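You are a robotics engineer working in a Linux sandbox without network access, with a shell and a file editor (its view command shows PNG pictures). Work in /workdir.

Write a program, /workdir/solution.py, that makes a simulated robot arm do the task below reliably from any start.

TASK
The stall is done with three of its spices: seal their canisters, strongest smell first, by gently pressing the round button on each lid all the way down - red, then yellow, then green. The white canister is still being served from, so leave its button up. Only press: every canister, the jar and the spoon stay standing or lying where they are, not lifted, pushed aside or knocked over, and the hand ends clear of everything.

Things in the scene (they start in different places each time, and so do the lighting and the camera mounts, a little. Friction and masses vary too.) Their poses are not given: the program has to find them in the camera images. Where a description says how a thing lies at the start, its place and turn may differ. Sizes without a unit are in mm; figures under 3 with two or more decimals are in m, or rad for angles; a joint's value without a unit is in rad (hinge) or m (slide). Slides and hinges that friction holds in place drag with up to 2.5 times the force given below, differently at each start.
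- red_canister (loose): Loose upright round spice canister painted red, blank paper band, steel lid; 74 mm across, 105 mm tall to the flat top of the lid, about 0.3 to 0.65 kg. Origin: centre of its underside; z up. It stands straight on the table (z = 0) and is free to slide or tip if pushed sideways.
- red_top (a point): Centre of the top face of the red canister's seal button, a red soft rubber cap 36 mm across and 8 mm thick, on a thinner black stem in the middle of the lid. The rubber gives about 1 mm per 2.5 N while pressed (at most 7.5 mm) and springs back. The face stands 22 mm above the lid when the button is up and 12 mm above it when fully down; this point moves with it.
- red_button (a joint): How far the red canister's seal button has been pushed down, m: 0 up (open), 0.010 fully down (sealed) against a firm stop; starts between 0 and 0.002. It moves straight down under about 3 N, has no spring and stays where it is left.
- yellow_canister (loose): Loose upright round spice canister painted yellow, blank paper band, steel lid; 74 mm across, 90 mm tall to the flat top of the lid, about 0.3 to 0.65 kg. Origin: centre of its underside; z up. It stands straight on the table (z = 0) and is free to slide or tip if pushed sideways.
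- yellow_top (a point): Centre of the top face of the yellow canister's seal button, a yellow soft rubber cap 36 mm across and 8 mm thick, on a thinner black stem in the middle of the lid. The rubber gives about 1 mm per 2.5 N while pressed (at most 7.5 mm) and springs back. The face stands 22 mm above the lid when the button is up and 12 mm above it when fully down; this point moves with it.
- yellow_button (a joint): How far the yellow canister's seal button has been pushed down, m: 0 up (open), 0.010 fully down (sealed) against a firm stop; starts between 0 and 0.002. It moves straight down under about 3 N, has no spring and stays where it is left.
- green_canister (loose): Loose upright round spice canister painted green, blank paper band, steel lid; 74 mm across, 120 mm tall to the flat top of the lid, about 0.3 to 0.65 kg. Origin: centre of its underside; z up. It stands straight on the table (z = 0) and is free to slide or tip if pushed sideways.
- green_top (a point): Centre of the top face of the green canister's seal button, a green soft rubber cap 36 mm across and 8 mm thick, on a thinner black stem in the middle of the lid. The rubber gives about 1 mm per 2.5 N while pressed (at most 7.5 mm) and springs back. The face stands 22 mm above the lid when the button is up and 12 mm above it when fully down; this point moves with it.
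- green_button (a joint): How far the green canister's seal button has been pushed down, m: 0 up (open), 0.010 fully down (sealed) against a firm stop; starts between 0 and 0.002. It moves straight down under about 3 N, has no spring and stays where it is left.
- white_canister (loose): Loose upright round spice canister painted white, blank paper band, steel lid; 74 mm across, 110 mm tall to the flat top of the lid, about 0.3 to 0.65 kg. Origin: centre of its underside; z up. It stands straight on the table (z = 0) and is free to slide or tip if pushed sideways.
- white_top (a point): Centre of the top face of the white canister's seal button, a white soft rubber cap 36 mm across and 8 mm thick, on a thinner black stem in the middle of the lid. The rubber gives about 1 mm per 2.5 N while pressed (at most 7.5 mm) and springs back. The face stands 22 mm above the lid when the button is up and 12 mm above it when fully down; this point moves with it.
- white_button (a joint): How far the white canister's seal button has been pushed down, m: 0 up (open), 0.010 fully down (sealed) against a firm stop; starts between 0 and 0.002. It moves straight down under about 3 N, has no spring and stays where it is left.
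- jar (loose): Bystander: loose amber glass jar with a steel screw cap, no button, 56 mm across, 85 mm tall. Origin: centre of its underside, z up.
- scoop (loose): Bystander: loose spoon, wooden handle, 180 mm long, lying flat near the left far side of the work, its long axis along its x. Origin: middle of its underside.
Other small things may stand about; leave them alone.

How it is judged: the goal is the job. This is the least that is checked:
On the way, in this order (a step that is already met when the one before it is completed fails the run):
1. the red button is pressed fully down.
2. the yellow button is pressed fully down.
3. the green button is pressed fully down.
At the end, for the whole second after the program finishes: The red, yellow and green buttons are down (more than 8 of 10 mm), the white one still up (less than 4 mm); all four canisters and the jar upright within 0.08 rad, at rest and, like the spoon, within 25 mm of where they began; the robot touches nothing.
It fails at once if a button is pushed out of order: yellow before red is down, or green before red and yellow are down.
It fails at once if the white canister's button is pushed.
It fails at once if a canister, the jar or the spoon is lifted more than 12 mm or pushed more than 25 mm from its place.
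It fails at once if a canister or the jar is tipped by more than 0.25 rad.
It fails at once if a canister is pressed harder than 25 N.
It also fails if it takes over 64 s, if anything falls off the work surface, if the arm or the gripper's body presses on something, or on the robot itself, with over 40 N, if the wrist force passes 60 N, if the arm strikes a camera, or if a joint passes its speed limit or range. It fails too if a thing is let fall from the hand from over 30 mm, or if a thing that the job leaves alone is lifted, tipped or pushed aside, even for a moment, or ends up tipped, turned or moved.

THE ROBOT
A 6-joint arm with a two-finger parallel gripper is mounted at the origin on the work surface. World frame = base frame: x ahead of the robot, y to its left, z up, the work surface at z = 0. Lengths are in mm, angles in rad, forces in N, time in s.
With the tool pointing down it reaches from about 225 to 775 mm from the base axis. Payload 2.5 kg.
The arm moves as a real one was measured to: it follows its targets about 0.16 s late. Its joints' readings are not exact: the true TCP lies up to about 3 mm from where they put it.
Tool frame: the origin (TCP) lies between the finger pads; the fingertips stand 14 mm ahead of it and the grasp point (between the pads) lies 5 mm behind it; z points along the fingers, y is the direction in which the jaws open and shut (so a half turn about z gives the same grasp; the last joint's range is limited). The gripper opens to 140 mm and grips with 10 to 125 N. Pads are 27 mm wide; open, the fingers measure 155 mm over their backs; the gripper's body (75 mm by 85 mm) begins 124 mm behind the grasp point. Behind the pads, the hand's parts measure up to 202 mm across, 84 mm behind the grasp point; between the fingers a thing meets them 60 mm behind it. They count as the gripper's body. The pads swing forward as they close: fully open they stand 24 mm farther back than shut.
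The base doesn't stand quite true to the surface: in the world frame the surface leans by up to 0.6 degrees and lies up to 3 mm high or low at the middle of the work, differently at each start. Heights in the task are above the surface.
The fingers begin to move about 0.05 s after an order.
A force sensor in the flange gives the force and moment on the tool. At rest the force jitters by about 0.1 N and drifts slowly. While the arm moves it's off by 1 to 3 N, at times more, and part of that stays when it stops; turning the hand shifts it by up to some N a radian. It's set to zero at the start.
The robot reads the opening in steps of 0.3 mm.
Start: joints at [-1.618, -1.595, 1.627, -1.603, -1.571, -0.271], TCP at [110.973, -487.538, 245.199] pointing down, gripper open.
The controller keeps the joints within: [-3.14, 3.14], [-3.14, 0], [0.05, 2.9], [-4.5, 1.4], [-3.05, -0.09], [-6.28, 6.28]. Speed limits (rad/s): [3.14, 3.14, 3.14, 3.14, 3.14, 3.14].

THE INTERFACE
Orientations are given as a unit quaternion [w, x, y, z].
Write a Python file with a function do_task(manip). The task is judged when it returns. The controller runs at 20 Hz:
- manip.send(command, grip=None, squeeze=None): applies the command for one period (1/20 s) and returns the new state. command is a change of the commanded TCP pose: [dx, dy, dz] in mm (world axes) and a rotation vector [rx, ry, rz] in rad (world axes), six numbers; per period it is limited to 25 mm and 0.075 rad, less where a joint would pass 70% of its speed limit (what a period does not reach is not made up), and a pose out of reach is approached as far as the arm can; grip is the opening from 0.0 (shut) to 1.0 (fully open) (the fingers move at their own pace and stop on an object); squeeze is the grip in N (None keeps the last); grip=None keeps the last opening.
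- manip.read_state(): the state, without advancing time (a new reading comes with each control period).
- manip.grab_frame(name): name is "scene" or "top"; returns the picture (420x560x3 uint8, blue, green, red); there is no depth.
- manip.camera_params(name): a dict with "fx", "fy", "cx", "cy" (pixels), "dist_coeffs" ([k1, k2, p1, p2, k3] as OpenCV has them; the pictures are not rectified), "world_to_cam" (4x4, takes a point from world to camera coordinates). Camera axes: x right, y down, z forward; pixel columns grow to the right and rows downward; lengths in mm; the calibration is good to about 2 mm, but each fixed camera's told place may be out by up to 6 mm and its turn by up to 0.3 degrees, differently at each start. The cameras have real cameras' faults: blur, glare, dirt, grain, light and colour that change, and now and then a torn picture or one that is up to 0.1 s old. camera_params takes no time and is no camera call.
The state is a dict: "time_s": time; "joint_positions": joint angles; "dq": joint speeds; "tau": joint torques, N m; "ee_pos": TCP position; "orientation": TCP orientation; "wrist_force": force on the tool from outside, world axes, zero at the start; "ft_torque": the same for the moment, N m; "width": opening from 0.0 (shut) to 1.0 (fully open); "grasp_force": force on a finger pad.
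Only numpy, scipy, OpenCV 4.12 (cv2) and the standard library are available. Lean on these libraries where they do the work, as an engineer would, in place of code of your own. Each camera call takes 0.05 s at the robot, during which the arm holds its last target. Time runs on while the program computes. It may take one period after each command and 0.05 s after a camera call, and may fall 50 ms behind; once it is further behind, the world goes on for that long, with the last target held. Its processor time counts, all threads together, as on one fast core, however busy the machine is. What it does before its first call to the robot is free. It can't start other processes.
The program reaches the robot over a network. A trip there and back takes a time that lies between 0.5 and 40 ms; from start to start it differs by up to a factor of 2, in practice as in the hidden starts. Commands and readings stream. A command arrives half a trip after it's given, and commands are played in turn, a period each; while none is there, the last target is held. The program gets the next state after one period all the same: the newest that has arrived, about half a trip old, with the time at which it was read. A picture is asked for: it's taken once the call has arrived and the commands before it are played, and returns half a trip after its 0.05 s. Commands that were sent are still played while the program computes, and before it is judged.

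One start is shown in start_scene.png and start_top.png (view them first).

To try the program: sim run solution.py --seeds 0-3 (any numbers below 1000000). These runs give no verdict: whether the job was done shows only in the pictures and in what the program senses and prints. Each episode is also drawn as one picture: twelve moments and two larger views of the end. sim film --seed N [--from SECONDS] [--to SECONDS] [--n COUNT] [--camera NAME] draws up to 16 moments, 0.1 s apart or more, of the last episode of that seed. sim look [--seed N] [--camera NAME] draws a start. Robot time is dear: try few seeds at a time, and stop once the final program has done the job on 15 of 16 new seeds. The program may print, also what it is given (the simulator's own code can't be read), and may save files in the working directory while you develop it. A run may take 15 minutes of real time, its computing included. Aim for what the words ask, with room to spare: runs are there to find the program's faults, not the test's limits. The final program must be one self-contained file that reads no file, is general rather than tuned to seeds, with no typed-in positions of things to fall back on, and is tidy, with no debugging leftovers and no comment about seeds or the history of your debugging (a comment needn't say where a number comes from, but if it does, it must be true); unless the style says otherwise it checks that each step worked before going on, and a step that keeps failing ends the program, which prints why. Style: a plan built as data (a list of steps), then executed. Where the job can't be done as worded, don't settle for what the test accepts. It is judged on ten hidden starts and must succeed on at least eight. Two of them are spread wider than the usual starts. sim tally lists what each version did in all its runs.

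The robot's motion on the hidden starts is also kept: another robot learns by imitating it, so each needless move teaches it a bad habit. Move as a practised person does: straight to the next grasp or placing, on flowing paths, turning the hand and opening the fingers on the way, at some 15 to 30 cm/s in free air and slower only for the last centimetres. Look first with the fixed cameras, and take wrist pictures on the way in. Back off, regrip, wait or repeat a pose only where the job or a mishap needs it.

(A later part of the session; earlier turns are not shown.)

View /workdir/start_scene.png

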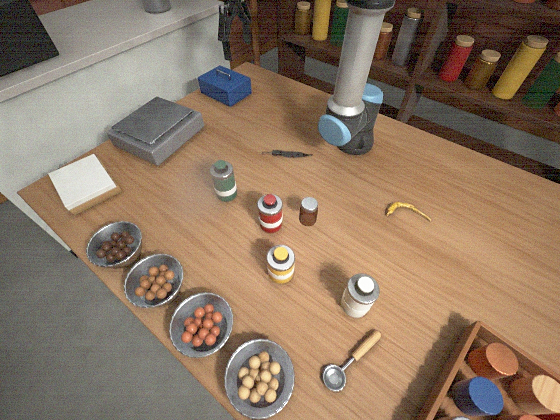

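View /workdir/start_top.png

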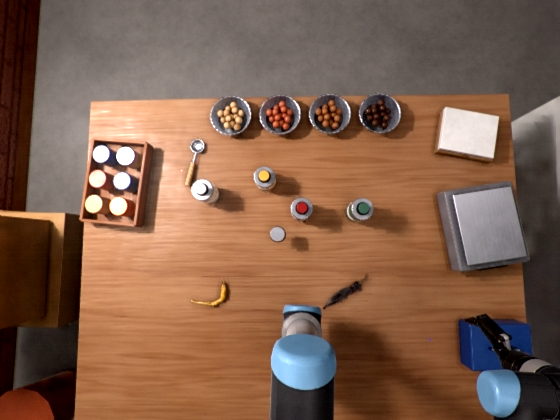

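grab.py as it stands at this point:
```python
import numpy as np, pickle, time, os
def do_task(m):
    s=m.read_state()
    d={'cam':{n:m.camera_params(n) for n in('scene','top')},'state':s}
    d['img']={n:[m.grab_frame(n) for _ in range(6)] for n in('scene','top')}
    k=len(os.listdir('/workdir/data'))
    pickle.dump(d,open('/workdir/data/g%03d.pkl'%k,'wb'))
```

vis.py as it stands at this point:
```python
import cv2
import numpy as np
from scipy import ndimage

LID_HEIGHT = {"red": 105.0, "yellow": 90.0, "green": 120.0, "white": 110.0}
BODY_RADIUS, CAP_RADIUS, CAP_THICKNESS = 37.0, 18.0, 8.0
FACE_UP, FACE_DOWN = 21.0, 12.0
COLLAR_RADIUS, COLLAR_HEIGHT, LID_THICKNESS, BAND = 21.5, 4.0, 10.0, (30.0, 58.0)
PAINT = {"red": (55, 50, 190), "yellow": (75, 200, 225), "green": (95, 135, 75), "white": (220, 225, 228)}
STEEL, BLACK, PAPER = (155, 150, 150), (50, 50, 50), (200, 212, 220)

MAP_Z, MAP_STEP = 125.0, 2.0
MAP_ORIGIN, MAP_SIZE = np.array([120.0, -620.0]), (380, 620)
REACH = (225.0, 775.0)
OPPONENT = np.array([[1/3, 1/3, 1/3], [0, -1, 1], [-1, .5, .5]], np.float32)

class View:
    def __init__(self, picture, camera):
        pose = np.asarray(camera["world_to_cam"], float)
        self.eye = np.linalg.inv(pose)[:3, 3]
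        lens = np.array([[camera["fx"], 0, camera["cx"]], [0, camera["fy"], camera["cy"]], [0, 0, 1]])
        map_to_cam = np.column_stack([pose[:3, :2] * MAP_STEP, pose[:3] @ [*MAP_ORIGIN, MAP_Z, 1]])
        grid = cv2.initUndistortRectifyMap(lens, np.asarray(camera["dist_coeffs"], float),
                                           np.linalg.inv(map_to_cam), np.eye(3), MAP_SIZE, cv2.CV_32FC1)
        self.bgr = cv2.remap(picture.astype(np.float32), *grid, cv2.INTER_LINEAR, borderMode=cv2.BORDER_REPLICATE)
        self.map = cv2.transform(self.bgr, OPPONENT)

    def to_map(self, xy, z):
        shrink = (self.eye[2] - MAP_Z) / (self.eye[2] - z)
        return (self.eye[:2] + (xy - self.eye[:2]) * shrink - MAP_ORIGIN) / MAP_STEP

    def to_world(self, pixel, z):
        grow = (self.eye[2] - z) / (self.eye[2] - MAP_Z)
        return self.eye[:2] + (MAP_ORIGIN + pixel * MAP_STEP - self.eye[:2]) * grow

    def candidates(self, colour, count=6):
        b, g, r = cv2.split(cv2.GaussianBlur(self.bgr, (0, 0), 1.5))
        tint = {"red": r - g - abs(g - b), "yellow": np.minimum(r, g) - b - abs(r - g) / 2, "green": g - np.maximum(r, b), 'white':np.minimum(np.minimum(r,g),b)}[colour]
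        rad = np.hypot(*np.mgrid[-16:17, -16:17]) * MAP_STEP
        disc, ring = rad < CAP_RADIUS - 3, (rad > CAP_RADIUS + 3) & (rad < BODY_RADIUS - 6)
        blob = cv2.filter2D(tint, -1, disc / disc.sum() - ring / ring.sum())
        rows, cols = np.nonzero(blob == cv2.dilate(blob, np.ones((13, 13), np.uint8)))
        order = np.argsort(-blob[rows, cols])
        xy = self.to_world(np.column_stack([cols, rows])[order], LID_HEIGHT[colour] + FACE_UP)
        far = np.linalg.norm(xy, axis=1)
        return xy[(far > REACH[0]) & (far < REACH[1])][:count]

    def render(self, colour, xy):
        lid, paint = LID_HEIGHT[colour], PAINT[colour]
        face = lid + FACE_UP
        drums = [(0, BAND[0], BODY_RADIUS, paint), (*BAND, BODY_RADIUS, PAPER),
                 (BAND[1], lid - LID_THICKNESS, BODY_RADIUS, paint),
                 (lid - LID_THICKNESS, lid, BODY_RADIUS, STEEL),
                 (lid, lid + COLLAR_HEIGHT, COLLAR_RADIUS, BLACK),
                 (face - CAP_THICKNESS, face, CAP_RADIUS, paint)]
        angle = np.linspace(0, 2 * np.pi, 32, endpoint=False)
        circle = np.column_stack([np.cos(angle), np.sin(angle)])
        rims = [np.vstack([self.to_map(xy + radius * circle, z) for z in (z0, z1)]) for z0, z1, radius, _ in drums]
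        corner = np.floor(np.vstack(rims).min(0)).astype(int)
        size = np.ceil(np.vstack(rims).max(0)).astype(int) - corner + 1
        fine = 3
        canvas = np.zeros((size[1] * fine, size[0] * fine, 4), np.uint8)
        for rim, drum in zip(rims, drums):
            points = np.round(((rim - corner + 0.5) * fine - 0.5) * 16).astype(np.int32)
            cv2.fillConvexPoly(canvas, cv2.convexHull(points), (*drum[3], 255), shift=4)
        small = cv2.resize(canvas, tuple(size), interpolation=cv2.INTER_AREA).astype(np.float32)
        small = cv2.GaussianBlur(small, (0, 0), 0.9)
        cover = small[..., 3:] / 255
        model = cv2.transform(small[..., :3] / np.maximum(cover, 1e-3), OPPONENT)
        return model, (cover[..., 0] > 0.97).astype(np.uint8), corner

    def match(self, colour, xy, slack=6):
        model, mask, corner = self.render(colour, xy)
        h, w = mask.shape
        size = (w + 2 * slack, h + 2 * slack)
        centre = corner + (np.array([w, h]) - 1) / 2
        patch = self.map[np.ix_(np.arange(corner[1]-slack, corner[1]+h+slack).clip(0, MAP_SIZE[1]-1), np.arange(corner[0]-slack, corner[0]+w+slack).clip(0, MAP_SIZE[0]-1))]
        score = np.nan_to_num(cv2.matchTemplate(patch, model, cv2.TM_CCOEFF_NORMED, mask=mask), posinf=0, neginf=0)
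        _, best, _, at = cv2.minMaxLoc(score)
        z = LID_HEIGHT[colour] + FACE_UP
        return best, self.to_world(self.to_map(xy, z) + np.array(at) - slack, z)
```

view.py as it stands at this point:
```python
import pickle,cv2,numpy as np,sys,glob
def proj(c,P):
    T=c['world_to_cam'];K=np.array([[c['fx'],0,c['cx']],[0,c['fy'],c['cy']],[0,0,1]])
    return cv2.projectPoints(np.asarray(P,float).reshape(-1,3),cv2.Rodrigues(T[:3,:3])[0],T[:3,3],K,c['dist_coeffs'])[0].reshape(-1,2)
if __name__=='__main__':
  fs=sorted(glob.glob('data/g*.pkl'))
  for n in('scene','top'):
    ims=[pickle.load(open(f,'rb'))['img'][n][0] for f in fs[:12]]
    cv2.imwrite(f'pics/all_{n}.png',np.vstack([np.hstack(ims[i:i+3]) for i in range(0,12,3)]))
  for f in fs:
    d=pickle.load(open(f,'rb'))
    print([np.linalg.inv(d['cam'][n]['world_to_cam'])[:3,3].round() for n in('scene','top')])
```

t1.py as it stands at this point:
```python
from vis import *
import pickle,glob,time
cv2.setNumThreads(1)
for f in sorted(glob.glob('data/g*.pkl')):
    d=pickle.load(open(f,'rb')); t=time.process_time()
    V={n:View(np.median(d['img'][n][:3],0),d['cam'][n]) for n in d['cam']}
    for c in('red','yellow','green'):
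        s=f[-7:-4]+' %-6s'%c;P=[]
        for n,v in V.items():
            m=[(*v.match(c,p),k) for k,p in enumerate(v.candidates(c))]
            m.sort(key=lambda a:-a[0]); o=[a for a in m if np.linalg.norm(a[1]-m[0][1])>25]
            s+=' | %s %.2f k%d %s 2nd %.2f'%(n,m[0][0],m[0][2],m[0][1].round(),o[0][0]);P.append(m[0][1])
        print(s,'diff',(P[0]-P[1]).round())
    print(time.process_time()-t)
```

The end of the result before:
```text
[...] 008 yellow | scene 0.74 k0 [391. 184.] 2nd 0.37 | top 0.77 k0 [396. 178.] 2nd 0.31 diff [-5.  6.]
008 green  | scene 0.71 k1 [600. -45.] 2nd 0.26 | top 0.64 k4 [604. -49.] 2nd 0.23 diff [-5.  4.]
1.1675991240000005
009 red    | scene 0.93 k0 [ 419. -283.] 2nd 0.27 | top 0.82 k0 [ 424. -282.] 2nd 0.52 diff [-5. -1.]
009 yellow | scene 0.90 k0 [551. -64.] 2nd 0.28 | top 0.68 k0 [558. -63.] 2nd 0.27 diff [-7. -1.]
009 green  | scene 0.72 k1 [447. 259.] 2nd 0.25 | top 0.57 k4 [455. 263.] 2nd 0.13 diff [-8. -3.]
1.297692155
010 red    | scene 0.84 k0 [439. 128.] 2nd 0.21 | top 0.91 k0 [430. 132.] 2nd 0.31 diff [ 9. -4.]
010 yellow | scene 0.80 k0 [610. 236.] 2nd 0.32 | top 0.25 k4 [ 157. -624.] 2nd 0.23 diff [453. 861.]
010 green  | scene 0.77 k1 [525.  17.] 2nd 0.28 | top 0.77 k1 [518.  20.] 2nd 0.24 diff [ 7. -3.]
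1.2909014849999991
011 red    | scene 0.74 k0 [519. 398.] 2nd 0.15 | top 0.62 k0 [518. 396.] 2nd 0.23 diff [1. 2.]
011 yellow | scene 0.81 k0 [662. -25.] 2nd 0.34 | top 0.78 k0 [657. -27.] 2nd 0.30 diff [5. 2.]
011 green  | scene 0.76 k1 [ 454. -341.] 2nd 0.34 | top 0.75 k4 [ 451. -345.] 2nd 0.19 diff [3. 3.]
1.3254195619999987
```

```bash
cd /workdir; python3 -m cProfile -s tottime t1.py | grep -A16 tottime; sim run grab.py --seeds 12-27 | grep -c ran
```

```text
   ncalls  tottime  percall  cumtime  percall filename:lineno(function)
      432   12.208    0.028   12.208    0.028 {matchTemplate}
       72    3.271    0.045    3.271    0.045 {filter2D}
       24    0.712    0.030    0.712    0.030 {method 'partition' of 'numpy.ndarray' objects}
      504    0.277    0.001    0.277    0.001 {GaussianBlur}
     1320    0.252    0.000    0.252    0.000 {method 'reduce' of 'numpy.ufunc' objects}
       72    0.169    0.002    3.922    0.054 vis.py:36(candidates)
      432    0.160    0.000    0.543    0.001 vis.py:48(render)
      711    0.150    0.000    0.150    0.000 {method 'read' of '_io.BufferedReader' objects}
    58/55    0.107    0.002    0.111    0.002 {built-in method _imp.create_dynamic}
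       24    0.104    0.004    0.104    0.004 {remap}
       72    0.090    0.001    0.090    0.001 {split}
      432    0.088    0.000   12.993    0.030 vis.py:72(match)
     5616    0.075    0.000    0.075    0.000 vis.py:28(to_map)
      360    0.075    0.000    0.075    0.000 {built-in method marshal.loads}
       12    0.071    0.006    0.071    0.006 {built-in method _pickle.load}
       72    0.056    0.001    0.056    0.001 {method 'nonzero' of 'numpy.ndarray' objects}
16
```

```bash
cd /workdir; python3 - <<'E'
s=open('vis.py').read()
a=s.index('    def candidates'); b=s.index('    def render')
s=s[:a]+'''    def candidates(self, colour, count=8):
        b, g, r = cv2.split(cv2.GaussianBlur(self.bgr, (0, 0), 1.0))
        tint = {"red": r - g - abs(g - b), "yellow": np.minimum(r, g) - b - abs(r - g), "green": g - (r + r + b) / 3}[colour]
        tint = np.maximum(tint, 0)
        sigma = CAP_RADIUS / MAP_STEP / 2
        blob = cv2.GaussianBlur(tint, (0, 0), sigma) - cv2.GaussianBlur(tint, (0, 0), 1.6 * sigma)
        rows, cols = np.nonzero((blob == cv2.dilate(blob, np.ones((7, 7), np.uint8))) & (blob > 0))
        order = np.argsort(-blob[rows, cols])
        xy = self.to_world(np.column_stack([cols, rows])[order], LID_HEIGHT[colour] + FACE_UP)
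        far = np.linalg.norm(xy, axis=1)
        return xy[(far > REACH[0]) & (far < REACH[1])][:count]

'''+s[b:]
a=s.index('    def match')
s=s[:a]+'''    def match(self, colour, xy, slack=3):
        model, mask, corner = self.render(colour, xy)
        h, w = mask.shape
        patch = cv2.getRectSubPix(self.map, (w + 2 * slack, h + 2 * slack), tuple(corner + (np.array([w, h]) - 1) / 2))
        seen = np.lib.stride_tricks.sliding_window_view(patch, (h, w), (0, 1))[..., mask>0]
        seen = seen - seen.mean(-1, keepdims=True)
        model = model[mask>0].T
        model = model - model.mean(-1, keepdims=True)
        score = np.einsum("ijcp,cp->ij", seen, model) / np.sqrt(np.einsum("ijcp,ijcp->ij", seen, seen) * (model ** 2).sum() + 1)
        fine = 5
        _, best, _, at = cv2.minMaxLoc(cv2.resize(score, None, fx=fine, fy=fine, interpolation=cv2.INTER_CUBIC))
        shift = (np.array(at) + 0.5) / fine - 0.5 - slack
        z = LID_HEIGHT[colour] + FACE_UP
        return best, self.to_world(self.to_map(xy, z) + shift, z)
'''
s=s.replace('MAP_STEP = 125.0, 2.0','MAP_STEP = 125.0, 3.0').replace('(380, 620)','(250, 420)').replace('(0, 0), 0.9','(0, 0), 0.6')
s=s.replace('[[1/3, 1/3, 1/3], [0, -1, 1], [-1, .5, .5]]','[[LW/3, LW/3, LW/3], [0, -1, 1], [-1, .5, .5]]').replace('import cv2\n','import cv2,os\nLW=float(os.environ.get("LW",1))\n')
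open('vis.py','w').write(s)
E
cat > t2.py <<'E'
from vis import *
import pickle,glob,time,sys
cv2.setNumThreads(1)
A=[];res=[]
for f in sorted(glob.glob('data/g*.pkl')):
    d=pickle.load(open(f,'rb')); t=time.process_time()
    V={n:View(np.median(d['img'][n][:3],0),d['cam'][n]) for n in d['cam']};D=[]
    for c in('red','yellow','green'):
        s=f[-7:-4]+' %-6s'%c;P=[];row=[]
        for n,v in V.items():
            m=[(*v.match(c,p),k) for k,p in enumerate(v.candidates(c))] or [(0,np.zeros(2),0)]
            m.sort(key=lambda a:-a[0]); o=[a for a in m if np.linalg.norm(a[1]-m[0][1])>25] or [(0,)]
            s+=' | %s %.2f k%d %s 2nd %.2f'%(n,m[0][0],m[0][2],m[0][1].round(),o[0][0]);P.append(m[0][1]);row+=[m[0][0],o[0][0],m[0][2]]
        if len(sys.argv)>1:print(s,'diff',(P[0]-P[1]).round())
        if np.linalg.norm(P[0]-P[1])<25: A.append(row);D.append(P[0]-P[1])
        else: print('BAD',s)
    res+=list(np.array(D)-np.mean(D,0))
print('time',time.process_time()-t);A=np.array(A);print(np.percentile(A,[0,5,50,95,100],axis=0).round(2),np.std(res,0))
E
for l in 1 0.6 0.35; do LW=$l python3 t2.py; done
```

```text
BAD 010 yellow | scene 0.82 k0 [609. 238.] 2nd 0.31 | top 0.21 k5 [744.  96.] 2nd 0.20
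time 0.2311331120000002
[[0.52 0.12 0.   0.48 0.13 0.  ]
 [0.63 0.16 0.   0.54 0.19 0.  ]
 [0.81 0.26 0.   0.8  0.28 0.  ]
 [0.92 0.38 0.   0.89 0.41 1.  ]
 [0.94 0.48 0.   0.92 0.5  3.  ]] [1.46214823 1.17739715]
BAD 010 yellow | scene 0.88 k0 [609. 238.] 2nd 0.33 | top 0.27 k2 [737.  47.] 2nd 0.23
time 0.19595106600000012
[[0.53 0.14 0.   0.49 0.11 0.  ]
 [0.64 0.17 0.   0.56 0.18 0.  ]
 [0.85 0.25 0.   0.84 0.29 0.  ]
 [0.94 0.37 0.   0.93 0.47 1.  ]
 [0.96 0.43 0.   0.95 0.5  3.  ]] [1.41895453 1.12903222]
BAD 010 yellow | scene 0.92 k0 [610. 238.] 2nd 0.35 | top 0.31 k2 [737.  47.] 2nd 0.25
time 0.17264945899999962
[[0.54 0.16 0.   0.49 0.12 0.  ]
 [0.66 0.17 0.   0.55 0.18 0.  ]
 [0.88 0.25 0.   0.87 0.31 0.  ]
 [0.95 0.39 0.   0.95 0.5  1.  ]
 [0.98 0.47 0.   0.97 0.55 3.  ]] [1.44672536 1.16518178]
```

```bash
cd /workdir; LW=0.6 python3 t2.py v; cat > v4.py <<'E'
import pickle,cv2,numpy as np,glob
fs=sorted(glob.glob('data/g*.pkl'))[12:28]
ims=[]
for f in fs:
    d=pickle.load(open(f,'rb'))
    ims.append(np.hstack([np.median(d['img']['scene'][:3],0)[110:340,160:420],np.median(d['img']['top'][:3],0)[80:310,160:420]]).astype('uint8'))
cv2.imwrite('pics/a2.png',np.vstack([np.hstack(ims[i:i+4]) for i in range(0,16,4)]))
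E
python3 v4.py
```

View /workdir/pics/a2.png

```text
000 red    | scene 0.91 k0 [ 460. -305.] 2nd 0.32 | top 0.86 k0 [ 449. -302.] 2nd 0.24 diff [12. -4.]
000 yellow | scene 0.96 k0 [555. 225.] 2nd 0.37 | top 0.66 k1 [544. 230.] 2nd 0.39 diff [11. -5.]
000 green  | scene 0.81 k0 [682. 126.] 2nd 0.22 | top 0.50 k0 [673. 130.] 2nd 0.22 diff [ 9. -4.]
001 red    | scene 0.88 k0 [542. -92.] 2nd 0.26 | top 0.90 k0 [546. -89.] 2nd 0.30 diff [-3. -3.]
001 yellow | scene 0.81 k0 [552. 206.] 2nd 0.26 | top 0.78 k0 [559. 209.] 2nd 0.25 diff [-7. -3.]
001 green  | scene 0.77 k0 [ 490. -300.] 2nd 0.21 | top 0.77 k0 [ 492. -299.] 2nd 0.24 diff [-3. -1.]
002 red    | scene 0.90 k0 [667. 200.] 2nd 0.43 | top 0.73 k0 [666. 201.] 2nd 0.29 diff [ 1. -0.]
002 yellow | scene 0.91 k0 [467.  93.] 2nd 0.27 | top 0.87 k0 [465.  95.] 2nd 0.38 diff [ 2. -2.]
002 green  | scene 0.82 k0 [ 499. -222.] 2nd 0.17 | top 0.73 k0 [ 492. -221.] 2nd 0.26 diff [ 6. -1.]
003 red    | scene 0.87 k0 [515. 253.] 2nd 0.18 | top 0.83 k0 [512. 249.] 2nd 0.42 diff [2. 4.]
003 yellow | scene 0.90 k0 [ 430. -340.] 2nd 0.34 | top 0.88 k0 [ 425. -350.] 2nd 0.28 diff [ 5. 11.]
003 green  | scene 0.74 k0 [658.  75.] 2nd 0.19 | top 0.65 k0 [658.  70.] 2nd 0.26 diff [0. 5.]
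004 red    | scene 0.87 k0 [560.   6.] 2nd 0.26 | top 0.92 k0 [566.   3.] 2nd 0.24 diff [-6.  3.]
004 yellow | scene 0.91 k0 [ 659. -151.] 2nd 0.33 | top 0.87 k0 [ 664. -155.] 2nd 0.35 diff [-5.  4.]
004 green  | scene 0.68 k0 [488. 244.] 2nd 0.20 | top 0.55 k0 [496. 243.] 2nd 0.18 diff [-7.  1.]
005 red    | scene 0.92 k0 [563. -41.] 2nd 0.14 | top 0.92 k0 [566. -37.] 2nd 0.37 diff [-3. -4.]
005 yellow | scene 0.79 k0 [ 528. -179.] 2nd 0.30 | top 0.93 k0 [ 533. -171.] 2nd 0.37 diff [-5. -7.]
005 green  | scene 0.67 k0 [402. 234.] 2nd 0.17 | top 0.60 k0 [410. 236.] 2nd 0.26 diff [-8. -2.]
006 red    | scene 0.77 k0 [467. 149.] 2nd 0.32 | top 0.93 k0 [470. 152.] 2nd 0.26 diff [-2. -3.]
006 yellow | scene 0.75 k0 [583. 103.] 2nd 0.20 | top 0.83 k0 [583. 105.] 2nd 0.48 diff [ 0. -2.]
006 green  | scene 0.72 k0 [ 683. -128.] 2nd 0.19 | top 0.80 k0 [ 682. -126.] 2nd 0.34 diff [ 1. -2.]
007 red    | scene 0.85 k0 [597.  81.] 2nd 0.21 | top 0.92 k0 [590.  80.] 2nd 0.21 diff [7. 1.]
007 yellow | scene 0.89 k0 [ 570. -296.] 2nd 0.29 | top 0.93 k0 [ 564. -297.] 2nd 0.28 diff [6. 1.]
007 green  | scene 0.76 k0 [ 606. -141.] 2nd 0.24 | top 0.74 k0 [ 599. -143.] 2nd 0.21 diff [7. 2.]
008 red    | scene 0.90 k0 [ 523. -303.] 2nd 0.30 | top 0.91 k0 [ 526. -308.] 2nd 0.36 diff [-3.  5.]
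008 yellow | scene 0.83 k0 [392. 183.] 2nd 0.38 | top 0.87 k0 [395. 179.] 2nd 0.50 diff [-3.  4.]
008 green  | scene 0.71 k0 [600. -45.] 2nd 0.17 | top 0.63 k1 [604. -48.] 2nd 0.27 diff [-4.  3.]
009 red    | scene 0.95 k0 [ 419. -282.] 2nd 0.32 | top 0.85 k0 [ 425. -283.] 2nd 0.46 diff [-6.  0.]
009 yellow | scene 0.93 k0 [551. -65.] 2nd 0.29 | top 0.74 k0 [558. -63.] 2nd 0.28 diff [-7. -2.]
009 green  | scene 0.71 k0 [448. 260.] 2nd 0.19 | top 0.55 k0 [455. 262.] 2nd 0.30 diff [-7. -2.]
010 red    | scene 0.89 k0 [437. 129.] 2nd 0.17 | top 0.95 k0 [430. 131.] 2nd 0.33 diff [ 7. -2.]
010 yellow | scene 0.88 k0 [609. 238.] 2nd 0.33 | top 0.27 k2 [737.  47.] 2nd 0.23 diff [-128.  190.]
BAD 010 yellow | scene 0.88 k0 [609. 238.] 2nd 0.33 | top 0.27 k2 [737.  47.] 2nd 0.23
010 green  | scene 0.76 k0 [525.  17.] 2nd 0.15 | top 0.78 k0 [518.  21.] 2nd 0.20 diff [ 7. -3.]
011 red    | scene 0.82 k0 [518. 398.] 2nd 0.25 | top 0.74 k0 [517. 395.] 2nd 0.22 diff [1. 3.]
011 yellow | scene 0.89 k0 [661. -25.] 2nd 0.35 | top 0.84 k0 [658. -27.] 2nd 0.47 diff [3. 2.]
011 green  | scene 0.78 k0 [ 455. -342.] 2nd 0.20 | top 0.77 k0 [ 451. -346.] 2nd 0.29 diff [4. 4.]
012 red    | scene 0.96 k0 [ 402. -281.] 2nd 0.31 | top 0.90 k0 [ 398. -277.] 2nd 0.28 diff [ 4. -4.]
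012 yellow | scene 0.94 k0 [ 690. -203.] 2nd 0.25 | top 0.77 k0 [ 689. -197.] 2nd 0.40 diff [ 1. -6.]
012 green  | scene 0.78 k0 [542. 278.] 2nd 0.21 | top 0.49 k1 [537. 283.] 2nd 0.23 diff [ 5. -6.]
013 red    | scene 0.91 k0 [562. 105.] 2nd 0.19 | top 0.89 k0 [571. 111.] 2nd 0.31 diff [-9. -6.]
013 yellow | scene 0.88 k0 [426.  91.] 2nd 0.35 | top 0.93 k0 [435.  96.] 2nd 0.45 diff [-9. -6.]
013 green  | scene 0.85 k0 [ 497. -109.] 2nd 0.20 | top 0.72 k0 [ 507. -107.] 2nd 0.11 diff [-10.  -3.]
014 red    | scene 0.89 k0 [496. 198.] 2nd 0.17 | top 0.87 k0 [496. 198.] 2nd 0.35 diff [-1. -0.]
014 yellow | scene 0.92 k0 [644. 192.] 2nd 0.42 | top 0.61 k0 [644. 193.] 2nd 0.37 diff [-0. -1.]
014 green  | scene 0.81 k0 [ 561. -188.] 2nd 0.15 | top 0.66 k0 [ 562. -191.] 2nd 0.20 diff [-0.  3.]
015 red    | scene 0.94 k0 [457. -94.] 2nd 0.27 | top 0.95 k0 [ 455. -100.] 2nd 0.31 diff [2. 7.]
015 yellow | scene 0.93 k0 [706.  13.] 2nd 0.37 | top 0.73 k0 [707.  10.] 2nd 0.44 diff [-1.  3.]
015 green  | scene 0.80 k0 [422. 167.] 2nd 0.17 | top 0.68 k0 [420. 165.] 2nd 0.18 diff [2. 3.]
016 red    | scene 0.88 k0 [ 475. -175.] 2nd 0.20 | top 0.89 k0 [ 465. -187.] 2nd 0.28 diff [10. 12.]
016 yellow | scene 0.93 k0 [664.  78.] 2nd 0.34 | top 0.69 k0 [656.  68.] 2nd 0.38 diff [9. 9.]
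016 green  | scene 0.76 k0 [647. -77.] 2nd 0.25 | top 0.59 k0 [639. -88.] 2nd 0.20 diff [ 8. 11.]
017 red    | scene 0.94 k0 [626. -47.] 2nd 0.17 | top 0.89 k0 [623. -49.] 2nd 0.24 diff [3. 2.]
017 yellow | scene 0.94 k0 [549.  32.] 2nd 0.41 | top 0.65 k3 [547.  29.] 2nd 0.41 diff [3. 3.]
017 green  | scene 0.83 k0 [439. -55.] 2nd 0.19 | top 0.86 k0 [435. -59.] 2nd 0.25 diff [4. 3.]
018 red    | scene 0.88 k0 [ 372. -310.] 2nd 0.30 | top 0.89 k0 [ 361. -309.] 2nd 0.29 diff [11. -1.]
018 yellow | scene 0.76 k0 [636.  48.] 2nd 0.31 | top 0.83 k0 [628.  50.] 2nd 0.47 diff [ 8. -3.]
018 green  | scene 0.62 k0 [440. 229.] 2nd 0.19 | top 0.67 k0 [433. 233.] 2nd 0.23 diff [ 7. -3.]
019 red    | scene 0.85 k0 [665. 113.] 2nd 0.24 | top 0.88 k0 [671. 116.] 2nd 0.30 diff [-6. -3.]
019 yellow | scene 0.90 k0 [ 454. -282.] 2nd 0.35 | top 0.91 k0 [ 461. -279.] 2nd 0.44 diff [-7. -3.]
019 green  | scene 0.76 k0 [ 610. -104.] 2nd 0.18 | top 0.63 k0 [ 617. -101.] 2nd 0.17 diff [-7. -3.]
020 red    | scene 0.91 k0 [ 380. -284.] 2nd 0.18 | top 0.90 k0 [ 383. -290.] 2nd 0.23 diff [-3.  6.]
020 yellow | scene 0.92 k0 [ 589. -213.] 2nd 0.36 | top 0.88 k0 [ 595. -215.] 2nd 0.35 diff [-6.  2.]
020 green  | scene 0.64 k0 [408. 311.] 2nd 0.18 | top 0.50 k1 [405. 308.] 2nd 0.20 diff [3. 3.]
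021 red    | scene 0.83 k0 [460. 282.] 2nd 0.21 | top 0.80 k0 [465. 279.] 2nd 0.35 diff [-5.  3.]
021 yellow | scene 0.80 k0 [452. 148.] 2nd 0.37 | top 0.90 k0 [458. 145.] 2nd 0.38 diff [-6.  4.]
021 green  | scene 0.59 k0 [674. 212.] 2nd 0.23 | top 0.57 k0 [681. 210.] 2nd 0.24 diff [-7.  3.]
022 red    | scene 0.88 k0 [ 491. -211.] 2nd 0.31 | top 0.91 k0 [ 491. -217.] 2nd 0.39 diff [-0.  7.]
022 yellow | scene 0.80 k0 [ 643. -140.] 2nd 0.27 | top 0.84 k0 [ 643. -146.] 2nd 0.38 diff [-1.  6.]
022 green  | scene 0.57 k0 [648. -10.] 2nd 0.19 | top 0.72 k1 [650. -17.] 2nd 0.30 diff [-2.  6.]
023 red    | scene 0.73 k0 [510. 231.] 2nd 0.28 | top 0.88 k0 [520. 237.] 2nd 0.37 diff [-9. -6.]
023 yellow | scene 0.87 k0 [ 689. -208.] 2nd 0.37 | top 0.88 k0 [ 698. -202.] 2nd 0.34 diff [-9. -6.]
023 green  | scene 0.77 k0 [ 405. -132.] 2nd 0.27 | top 0.79 k0 [ 413. -127.] 2nd 0.27 diff [-8. -6.]
024 red    | scene 0.86 k0 [567. -86.] 2nd 0.29 | top 0.92 k0 [562. -85.] 2nd 0.50 diff [ 5. -1.]
024 yellow | scene 0.87 k0 [420. -61.] 2nd 0.34 | top 0.93 k0 [414. -60.] 2nd 0.36 diff [ 6. -1.]
024 green  | scene 0.82 k0 [ 527. -285.] 2nd 0.20 | top 0.77 k0 [ 520. -286.] 2nd 0.18 diff [8. 1.]
025 red    | scene 0.85 k0 [491. 227.] 2nd 0.21 | top 0.90 k0 [493. 222.] 2nd 0.42 diff [-2.  5.]
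025 yellow | scene 0.81 k0 [454.  41.] 2nd 0.23 | top 0.90 k0 [455.  34.] 2nd 0.24 diff [-1.  6.]
025 green  | scene 0.53 k0 [650. 231.] 2nd 0.27 | top 0.58 k0 [654. 227.] 2nd 0.29 diff [-4.  5.]
026 red    | scene 0.91 k0 [614.  38.] 2nd 0.18 | top 0.91 k0 [604.  33.] 2nd 0.25 diff [10.  5.]
026 yellow | scene 0.89 k0 [ 414. -345.] 2nd 0.34 | top 0.89 k0 [ 401. -351.] 2nd 0.40 diff [13.  6.]
026 green  | scene 0.80 k0 [713. -77.] 2nd 0.16 | top 0.61 k0 [703. -83.] 2nd 0.18 diff [10.  6.]
027 red    | scene 0.91 k0 [532. -96.] 2nd 0.26 | top 0.90 k0 [530. -94.] 2nd 0.25 diff [ 2. -2.]
027 yellow | scene 0.76 k0 [ 466. -219.] 2nd 0.20 | top 0.89 k0 [ 465. -216.] 2nd 0.16 diff [ 1. -3.]
027 green  | scene 0.82 k0 [334. 322.] 2nd 0.19 | top 0.59 k0 [328. 322.] 2nd 0.28 diff [ 5. -0.]
time 0.3016701890000002
[[0.53 0.14 0.   0.49 0.11 0.  ]
 [0.64 0.17 0.   0.56 0.18 0.  ]
 [0.85 0.25 0.   0.84 0.29 0.  ]
 [0.94 0.37 0.   0.93 0.47 1.  ]
 [0.96 0.43 0.   0.95 0.5  3.  ]] [1.41895453 1.12903222]
```

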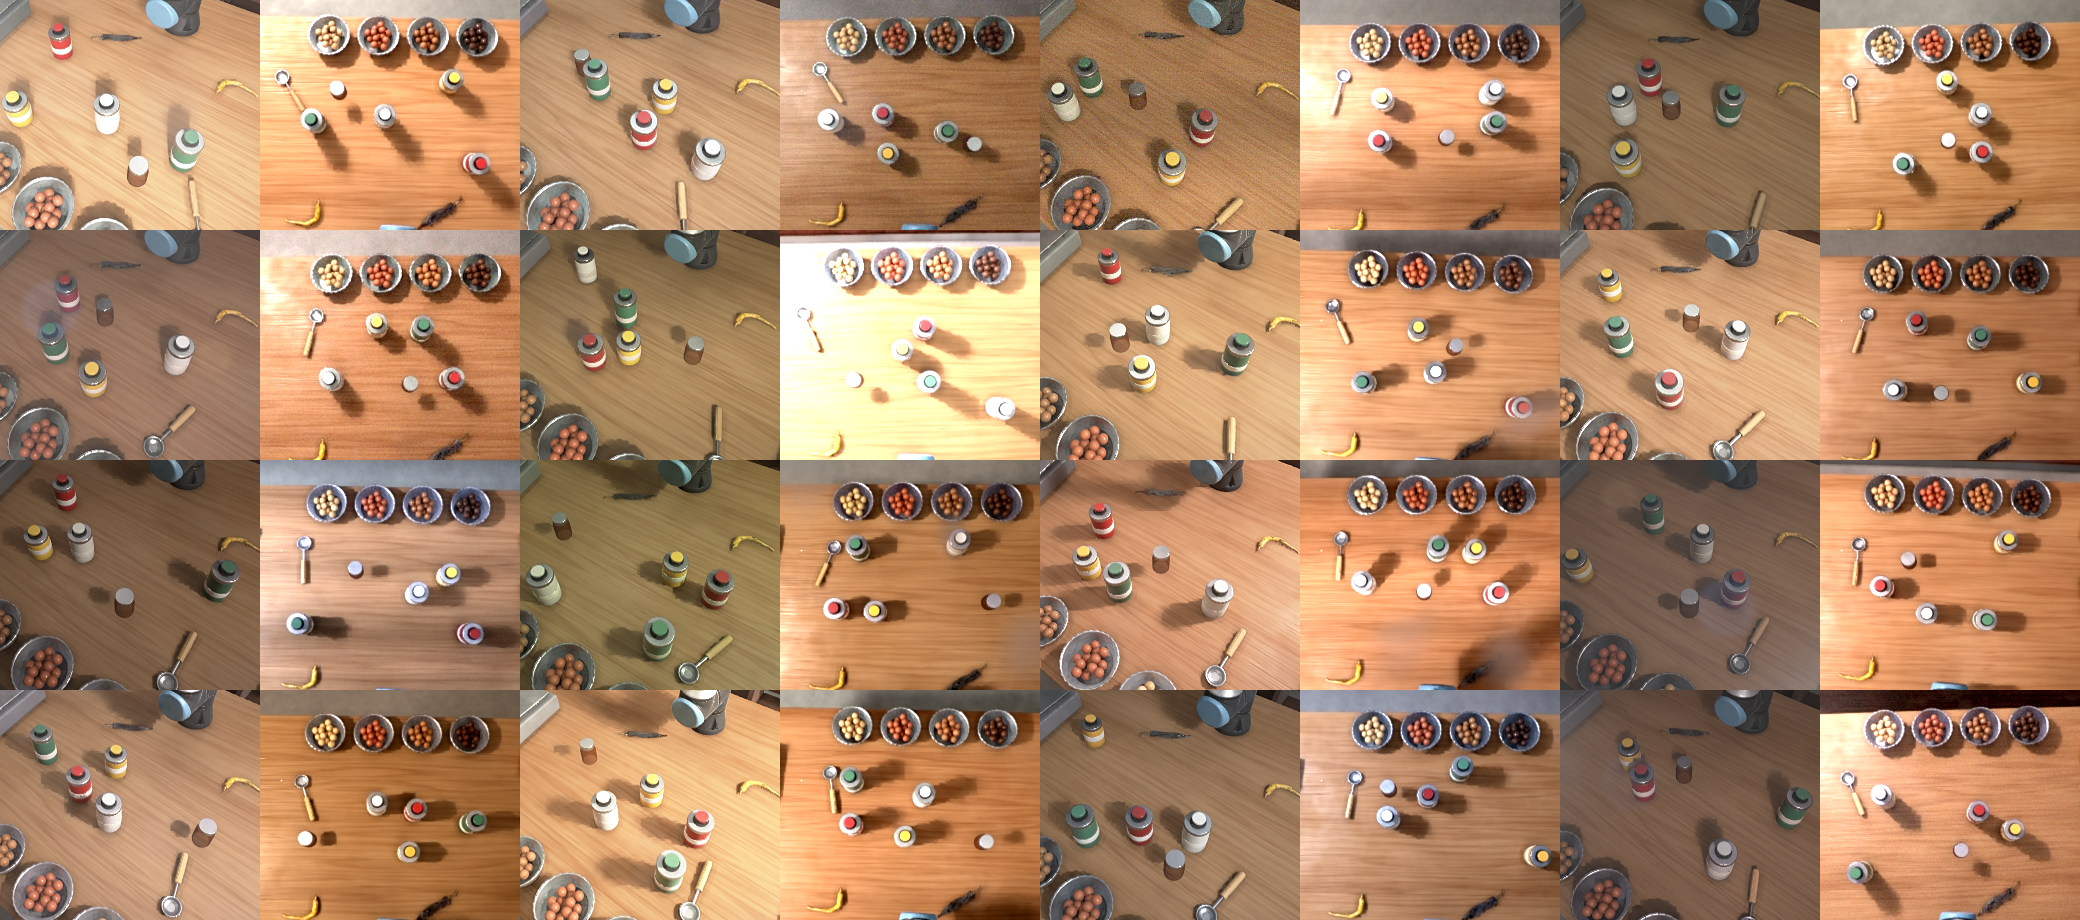

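```bash
cd /workdir; sed -i 's/cover\[..., 0\] > 0.97).astype(np.uint8), corner/cv2.erode(cover[..., 0], np.ones((3,3),np.uint8)) > float(os.environ.get("ER",.9))).astype(np.uint8), corner/' vis.py; for e in 0.5 0.9; do ER=$e LW=0.6 python3 t2.py; done
cat > solution.py <<'E'
"""Seal the red, yellow and green spice canisters by pressing their lid buttons, in that order.

The canisters are found by matching a drawn model in both fixed cameras. Each button is pressed
with the shut fingertips under force control, and the felt stroke tells whether it went down.
Lengths are in mm, forces in N, times in s.
"""
import cv2
import numpy as np
from scipy.interpolate import BPoly

PLAN = [
    ("locate", ("red", "yellow", "green")),
    ("approach", "red"), ("press", "red"),
    ("approach", "yellow"), ("press", "yellow"),
    ("approach", "green"), ("press", "green"),
    ("withdraw", 70.0),
]

# Canisters
LID_HEIGHT = {"red": 105.0, "yellow": 90.0, "green": 120.0, "white": 110.0}
BODY_RADIUS, CAP_RADIUS, CAP_THICKNESS = 37.0, 18.0, 8.0
FACE_UP, FACE_DOWN = 21.0, 12.0         # button face above the lid: as it starts (on average), sealed
RUBBER_STIFFNESS = 2.5                  # N/mm
COLLAR_RADIUS, COLLAR_HEIGHT, LID_THICKNESS, BAND = 21.5, 4.0, 10.0, (30.0, 58.0)
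PAINT = {"red": (55, 50, 190), "yellow": (75, 200, 225), "green": (95, 135, 75)}    # blue, green, red
STEEL, BLACK, PAPER = (155, 150, 150), (50, 50, 50), (200, 212, 220)

# Vision
CAMERAS = ("scene", "top")
FRAMES, LOOKS = 3, 3
MAP_Z, MAP_STEP = 125.0, 3.0            # pictures are resampled on a level plane near the buttons
MAP_ORIGIN, MAP_SIZE = np.array([120.0, -620.0]), (250, 420)
OPPONENT = np.array([[0.2, 0.2, 0.2], [0, -1, 1], [-1, 0.5, 0.5]], np.float32)      # colour counts most
SEEN, SURE = 0.45, 0.62                 # correlation needed with, and without, the other camera's support

# Motion
PERIOD = 0.05
REACH = (225.0, 790.0)
TIP = 14.0                              # shut fingertips ahead of the TCP
CRUISE, ACCELERATION, TOUCH_SPEED = 270.0, 700.0, 25.0
HOVER = 14.0                            # the slow approach begins this far above the button
SAFE_Z = max(LID_HEIGHT.values()) + FACE_UP + TIP + 25.0
CLEAR_RADIUS = 55.0                     # no other canister stands this near a button
BASE_CLEARANCE = 300.0
PRESS_FORCE = 13.0


class Failure(Exception):
    """A step could not be done."""


class View:
    """One camera's picture, resampled on the plane z = MAP_Z, where level circles stay circles."""

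    def __init__(self, picture, camera):
        pose = np.asarray(camera["world_to_cam"], float)
        self.eye = np.linalg.inv(pose)[:3, 3]
        lens = np.array([[camera["fx"], 0, camera["cx"]], [0, camera["fy"], camera["cy"]], [0, 0, 1]])
        map_to_cam = np.column_stack([pose[:3, :2] * MAP_STEP, pose[:3] @ [*MAP_ORIGIN, MAP_Z, 1]])
        grid = cv2.initUndistortRectifyMap(lens, np.asarray(camera["dist_coeffs"], float),
                                           np.linalg.inv(map_to_cam), np.eye(3), MAP_SIZE, cv2.CV_32FC1)
        self.bgr = cv2.remap(picture, *grid, cv2.INTER_LINEAR, borderMode=cv2.BORDER_REPLICATE)
        self.map = cv2.transform(self.bgr, OPPONENT)

    def to_map(self, xy, z):
        scale = (self.eye[2] - MAP_Z) / (self.eye[2] - z)
        return (self.eye[:2] + (xy - self.eye[:2]) * scale - MAP_ORIGIN) / MAP_STEP

    def to_world(self, pixel, z):
        scale = (self.eye[2] - z) / (self.eye[2] - MAP_Z)
        return self.eye[:2] + (MAP_ORIGIN + pixel * MAP_STEP - self.eye[:2]) * scale

    def candidates(self, colour, count=8):
        """World xy of the strongest button-sized spots of this colour within the arm's reach."""
        b, g, r = cv2.split(cv2.GaussianBlur(self.bgr, (0, 0), 1.0))
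        tint = {"red": r - g - abs(g - b),
                "yellow": np.minimum(r, g) - b - abs(r - g),
                "green": g - (2 * r + b) / 3}[colour].clip(0)
        sigma = CAP_RADIUS / MAP_STEP / 2
        spots = cv2.GaussianBlur(tint, (0, 0), sigma) - cv2.GaussianBlur(tint, (0, 0), 1.6 * sigma)
        rows, cols = np.nonzero((spots == cv2.dilate(spots, np.ones((7, 7), np.uint8))) & (spots > 0))
        order = np.argsort(-spots[rows, cols])
        xy = self.to_world(np.column_stack([cols, rows])[order], LID_HEIGHT[colour] + FACE_UP)
        radius = np.linalg.norm(xy, axis=1)
        return xy[(radius > REACH[0]) & (radius < REACH[1])][:count]

    def draw(self, colour, xy):
        """How a canister at xy would look in the map: picture, mask and their centre pixel."""
        lid, paint = LID_HEIGHT[colour], PAINT[colour]
        drums = [(0.0, BAND[0], BODY_RADIUS, paint),
                 (*BAND, BODY_RADIUS, PAPER),
                 (BAND[1], lid - LID_THICKNESS, BODY_RADIUS, paint),
                 (lid - LID_THICKNESS, lid, BODY_RADIUS, STEEL),
                 (lid, lid + COLLAR_HEIGHT, COLLAR_RADIUS, BLACK),
                 (lid + FACE_UP - CAP_THICKNESS, lid + FACE_UP, CAP_RADIUS, paint)]
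        angle = np.linspace(0, 2 * np.pi, 32, endpoint=False)
        circle = np.column_stack([np.cos(angle), np.sin(angle)])
        rims = [np.vstack([self.to_map(xy + radius * circle, z) for z in (low, high)])
                for low, high, radius, _ in drums]
        corner = np.floor(np.vstack(rims).min(0)).astype(int) - 1
        size = np.ceil(np.vstack(rims).max(0)).astype(int) - corner + 2
        fine = 4
        canvas = np.zeros((size[1] * fine, size[0] * fine, 4), np.uint8)
        for rim, (*_, shade) in zip(rims, drums):
            points = np.round((rim - corner + 0.5) * fine - 0.5).astype(np.int32)
            cv2.fillConvexPoly(canvas, cv2.convexHull(points), (*shade, 255))
        drawn = cv2.resize(canvas, tuple(size), interpolation=cv2.INTER_AREA).astype(np.float32)
        drawn = cv2.GaussianBlur(drawn, (0, 0), 0.6)
        cover = drawn[..., 3:] / 255
        model = cv2.transform(drawn[..., :3] / np.maximum(cover, 1e-3), OPPONENT)
        mask = cv2.erode(cover, np.ones((3, 3), np.uint8)) > 0.9
        return model, mask, corner + (size - 1) / 2

    def match(self, colour, xy, slack):
        """Best correlation with the drawn canister within `slack` map pixels of xy, and where it is."""
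        model, mask, centre = self.draw(colour, xy)
        height, width = mask.shape
        patch = cv2.getRectSubPix(self.map, (width + 2 * slack, height + 2 * slack), tuple(centre))
        seen = np.lib.stride_tricks.sliding_window_view(patch, mask.shape, (0, 1))[..., mask]
        seen -= seen.mean(-1, keepdims=True)
        model = (model[mask] - model[mask].mean(0)).T
        score = (np.einsum("ijcp,cp->ij", seen, model)
                 / np.sqrt(np.einsum("ijcp,ijcp->ij", seen, seen) * (model ** 2).sum() + 1))
        fine = 5
        _, best, _, peak = cv2.minMaxLoc(cv2.resize(score, None, fx=fine, fy=fine, interpolation=cv2.INTER_CUBIC))
        z = LID_HEIGHT[colour] + FACE_UP
        return best, self.to_world(self.to_map(xy, z) + (np.array(peak) + 0.5) / fine - 0.5 - slack, z)


def sight(views, colour):
    """The canister's xy in each view (NaN where it is not seen), or None if it is not found."""
    options = []
    for view in views:
        matches = [view.match(colour, xy, 3) for xy in view.candidates(colour)]
        if matches:
            proposal = max(matches, key=lambda match: match[0])
            options.append([proposal if other is view else other.match(colour, proposal[1], 7) for other in views])
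    if not options:
        return None
    best = max(options, key=lambda option: sum(max(score, SEEN) for score, _ in option))
    scores = np.array([score for score, _ in best])
    if scores.min() < SEEN and scores.max() < SURE:
        return None
    return np.array([xy if score >= SEEN else (np.nan, np.nan) for score, xy in best])


def fuse(sightings):
    """Average the cameras; where one is blind, allow for the offset it shows on the other canisters."""
    shared = [xy - xy.mean(0) for xy in sightings.values() if np.isfinite(xy).all()]
    bias = np.mean(shared, axis=0) if shared else 0.0
    return {colour: np.nanmean(xy - bias, axis=0) for colour, xy in sightings.items()}


def bezier(controls):
    return BPoly(np.asarray(controls, float)[:, None, :], [0, 1])(np.linspace(0, 1, 200))


def swoop(start, goal):
    """From high up, level at first and then down onto the goal, keeping away from the base."""
    middle = np.append((start[:2] + goal[:2]) / 2, start[2])
    outward = np.append(middle[:2] / np.linalg.norm(middle[:2]), 0)
    for bow in np.arange(0, 300, 10):
        path = bezier([start, middle + bow * outward, [*goal[:2], max(start[2], SAFE_Z)], goal])
        if np.linalg.norm(path[:, :2], axis=1).min() >= min(BASE_CLEARANCE, np.linalg.norm(goal[:2]) - 1):
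            break
    return path


def hop(start, goal):
    """The lowest arch from one button to the next that would clear any canister between them."""
    for height in max(start[2], goal[2]) + np.arange(25, 200, 5):
        path = bezier([start, [*start[:2], height], [*goal[:2], height], goal])
        gap = np.minimum(*(np.linalg.norm(path[:, :2] - end[:2], axis=1) for end in (start, goal)))
        if np.all(path[gap > CLEAR_RADIUS, 2] >= SAFE_Z):
            break
    return path


def pace(path, first_speed, last_speed):
    """One point of the path per control period, within the speed and acceleration limits."""
    legs = np.diff(path, axis=0)
    lengths = np.linalg.norm(legs, axis=1)
    along = np.append(0, np.cumsum(lengths))
    bend = np.linalg.norm(np.diff(legs / lengths[:, None], axis=0), axis=1) / lengths[1:]
    limit = np.r_[first_speed ** 2, np.minimum(CRUISE ** 2, ACCELERATION / (bend + 1e-9)), last_speed ** 2]
    speed = np.sqrt((limit + 2 * ACCELERATION * abs(along[:, None] - along)).min(1))
    times = np.append(0, np.cumsum(2 * lengths / (speed[1:] + speed[:-1])))
    ticks = np.linspace(0, times[-1], int(np.ceil(times[-1] / PERIOD)) + 1)[1:]
    return np.column_stack([np.interp(ticks, times, axis) for axis in path.T])


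class Robot:
    def __init__(self, manip):
        self.manip = manip
        self.state = manip.read_state()
        self.target = np.array(self.state["ee_pos"], float)
        self.buttons = {}

    def command(self, point):
        self.state = self.manip.send([*(point - self.target), 0, 0, 0], grip=0.0, squeeze=40)
        self.target = np.array(point, float)

    def follow(self, path, first_speed, last_speed):
        for point in pace(path, first_speed, last_speed):
            self.command(point)

    def locate(self, colours):
        views = []
        for name in CAMERAS:
            frames = [self.manip.grab_frame(name).astype(np.float32) for _ in range(FRAMES)]
            views.append(View(sum(frames) / FRAMES, self.manip.camera_params(name)))
        self.buttons = fuse({colour: sight(views, colour) for colour in colours})
        print(self.buttons)

    def approach(self, colour):
        goal = np.append(self.buttons[colour], LID_HEIGHT[colour] + FACE_UP + TIP + HOVER)
        if self.target[2] > SAFE_Z:
            self.follow(swoop(self.target, goal), 0, TOUCH_SPEED)
        else:
            self.follow(hop(self.target, goal), TOUCH_SPEED, TOUCH_SPEED)

    def press(self, colour):
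        zs = []
        for _ in range(6):
            self.command(self.target - [0, 0, TOUCH_SPEED * PERIOD])
            zs.append(self.state["wrist_force"][2])
        zero = np.median(zs[-3:])
        held = 0
        for _ in range(80):
            force = self.state["wrist_force"][2] - zero
            z = self.state["ee_pos"][2] - (PRESS_FORCE - force) / RUBBER_STIFFNESS
            step = np.clip(0.6 * (z - self.target[2]), -TOUCH_SPEED * PERIOD, 0.5)
            self.command(self.target + [0, 0, step])
            held += force > PRESS_FORCE - 1.5
            if held > 8 or self.target[2] < LID_HEIGHT[colour] + TIP - 5:
                break
        self.follow(np.linspace(self.target, self.target + [0, 0, 12], 20), 0, TOUCH_SPEED)

    def withdraw(self, height):
        self.follow(np.linspace(self.target, self.target + [0, 0, height], 50), TOUCH_SPEED, 0)


def do_task(manip):
    robot = Robot(manip)
    for action, argument in PLAN:
        getattr(robot, action)(argument)
E
cat > mkdev.sh <<'E'
cat solution.py > dev.py
[ -f inject.py ] && cat inject.py >> dev.py
cat >> dev.py <<'X'

_task = do_task
def do_task(m):
    import pickle, os
    log=[]; imgs=[]
    class W:
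        def __getattr__(s,k): return getattr(m,k)
        def send(s,c,**k):
            st=m.send(c,**k); log.append((list(c),st)); return st
        def grab_frame(s,n):
            f=m.grab_frame(n); imgs.append((n,f)); return f
    s0=m.read_state()
    try: _task(W())
    finally:
        os.makedirs('/workdir/logs',exist_ok=True)
        end={n:m.grab_frame(n) for n in ('scene','top')}
        pickle.dump(dict(s0=s0,log=log,imgs=imgs,end=end,cam={n:m.camera_params(n) for n in('scene','top')}),open('/workdir/logs/l%03d.pkl'%len(os.listdir('/workdir/logs')),'wb'))
X
E
sh mkdev.sh; sim run dev.py --seeds 0-1; python3 -c "import matplotlib; print('mpl')"
```

```text
BAD 010 yellow | scene 0.87 k0 [610. 238.] 2nd 0.34 | top 0.27 k2 [736.  47.] 2nd 0.23
time 0.21960062600000008
[[0.53 0.13 0.   0.47 0.12 0.  ]
 [0.63 0.17 0.   0.56 0.18 0.  ]
 [0.84 0.24 0.   0.83 0.29 0.  ]
 [0.93 0.38 0.   0.92 0.46 1.  ]
 [0.95 0.43 0.   0.94 0.5  3.  ]] [1.41471347 1.18570803]
BAD 010 yellow | scene 0.89 k0 [609. 238.] 2nd 0.34 | top 0.32 k2 [735.  47.] 2nd 0.27
time 0.20979048700000025
[[0.55 0.16 0.   0.53 0.11 0.  ]
 [0.65 0.18 0.   0.59 0.19 0.  ]
 [0.86 0.26 0.   0.86 0.31 0.  ]
 [0.95 0.39 0.   0.94 0.48 1.  ]
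 [0.96 0.44 0.   0.96 0.52 3.  ]] [1.41258658 1.23971267]
seed 0: ran (22.77 s)
  peaks (forces smoothed over 0.04 s; joint_speed as a share of its limit): {'wrist_N': 12.13, 'joint_speed': 0.2}
  printed:
    {'red': array([544.17214616, -90.52006152]), 'yellow': array([555.58183557, 207.72690797]), 'green': array([ 491.06682649, -299.62428904])}
seed 1: ran (21.67 s)
  peaks (forces smoothed over 0.04 s; joint_speed as a share of its limit): {'wrist_N': 12.55, 'joint_speed': 0.19}
  printed:
    {'red': array([ 454.14125498, -304.0699542 ]), 'yellow': array([549.25606969, 227.72192076]), 'green': array([676.80164395, 128.14405221])}
seed 0 drawn, picture: /workdir/pics/film_30_0.png
seed 1 drawn, picture: /workdir/pics/film_30_1.png
2 run
Traceback (most recent call last):
  File "<string>", line 1, in <module>
    import matplotlib; print('mpl')
    ^^^^^^^^^^^^^^^^^
ModuleNotFoundError: No module named 'matplotlib'
```

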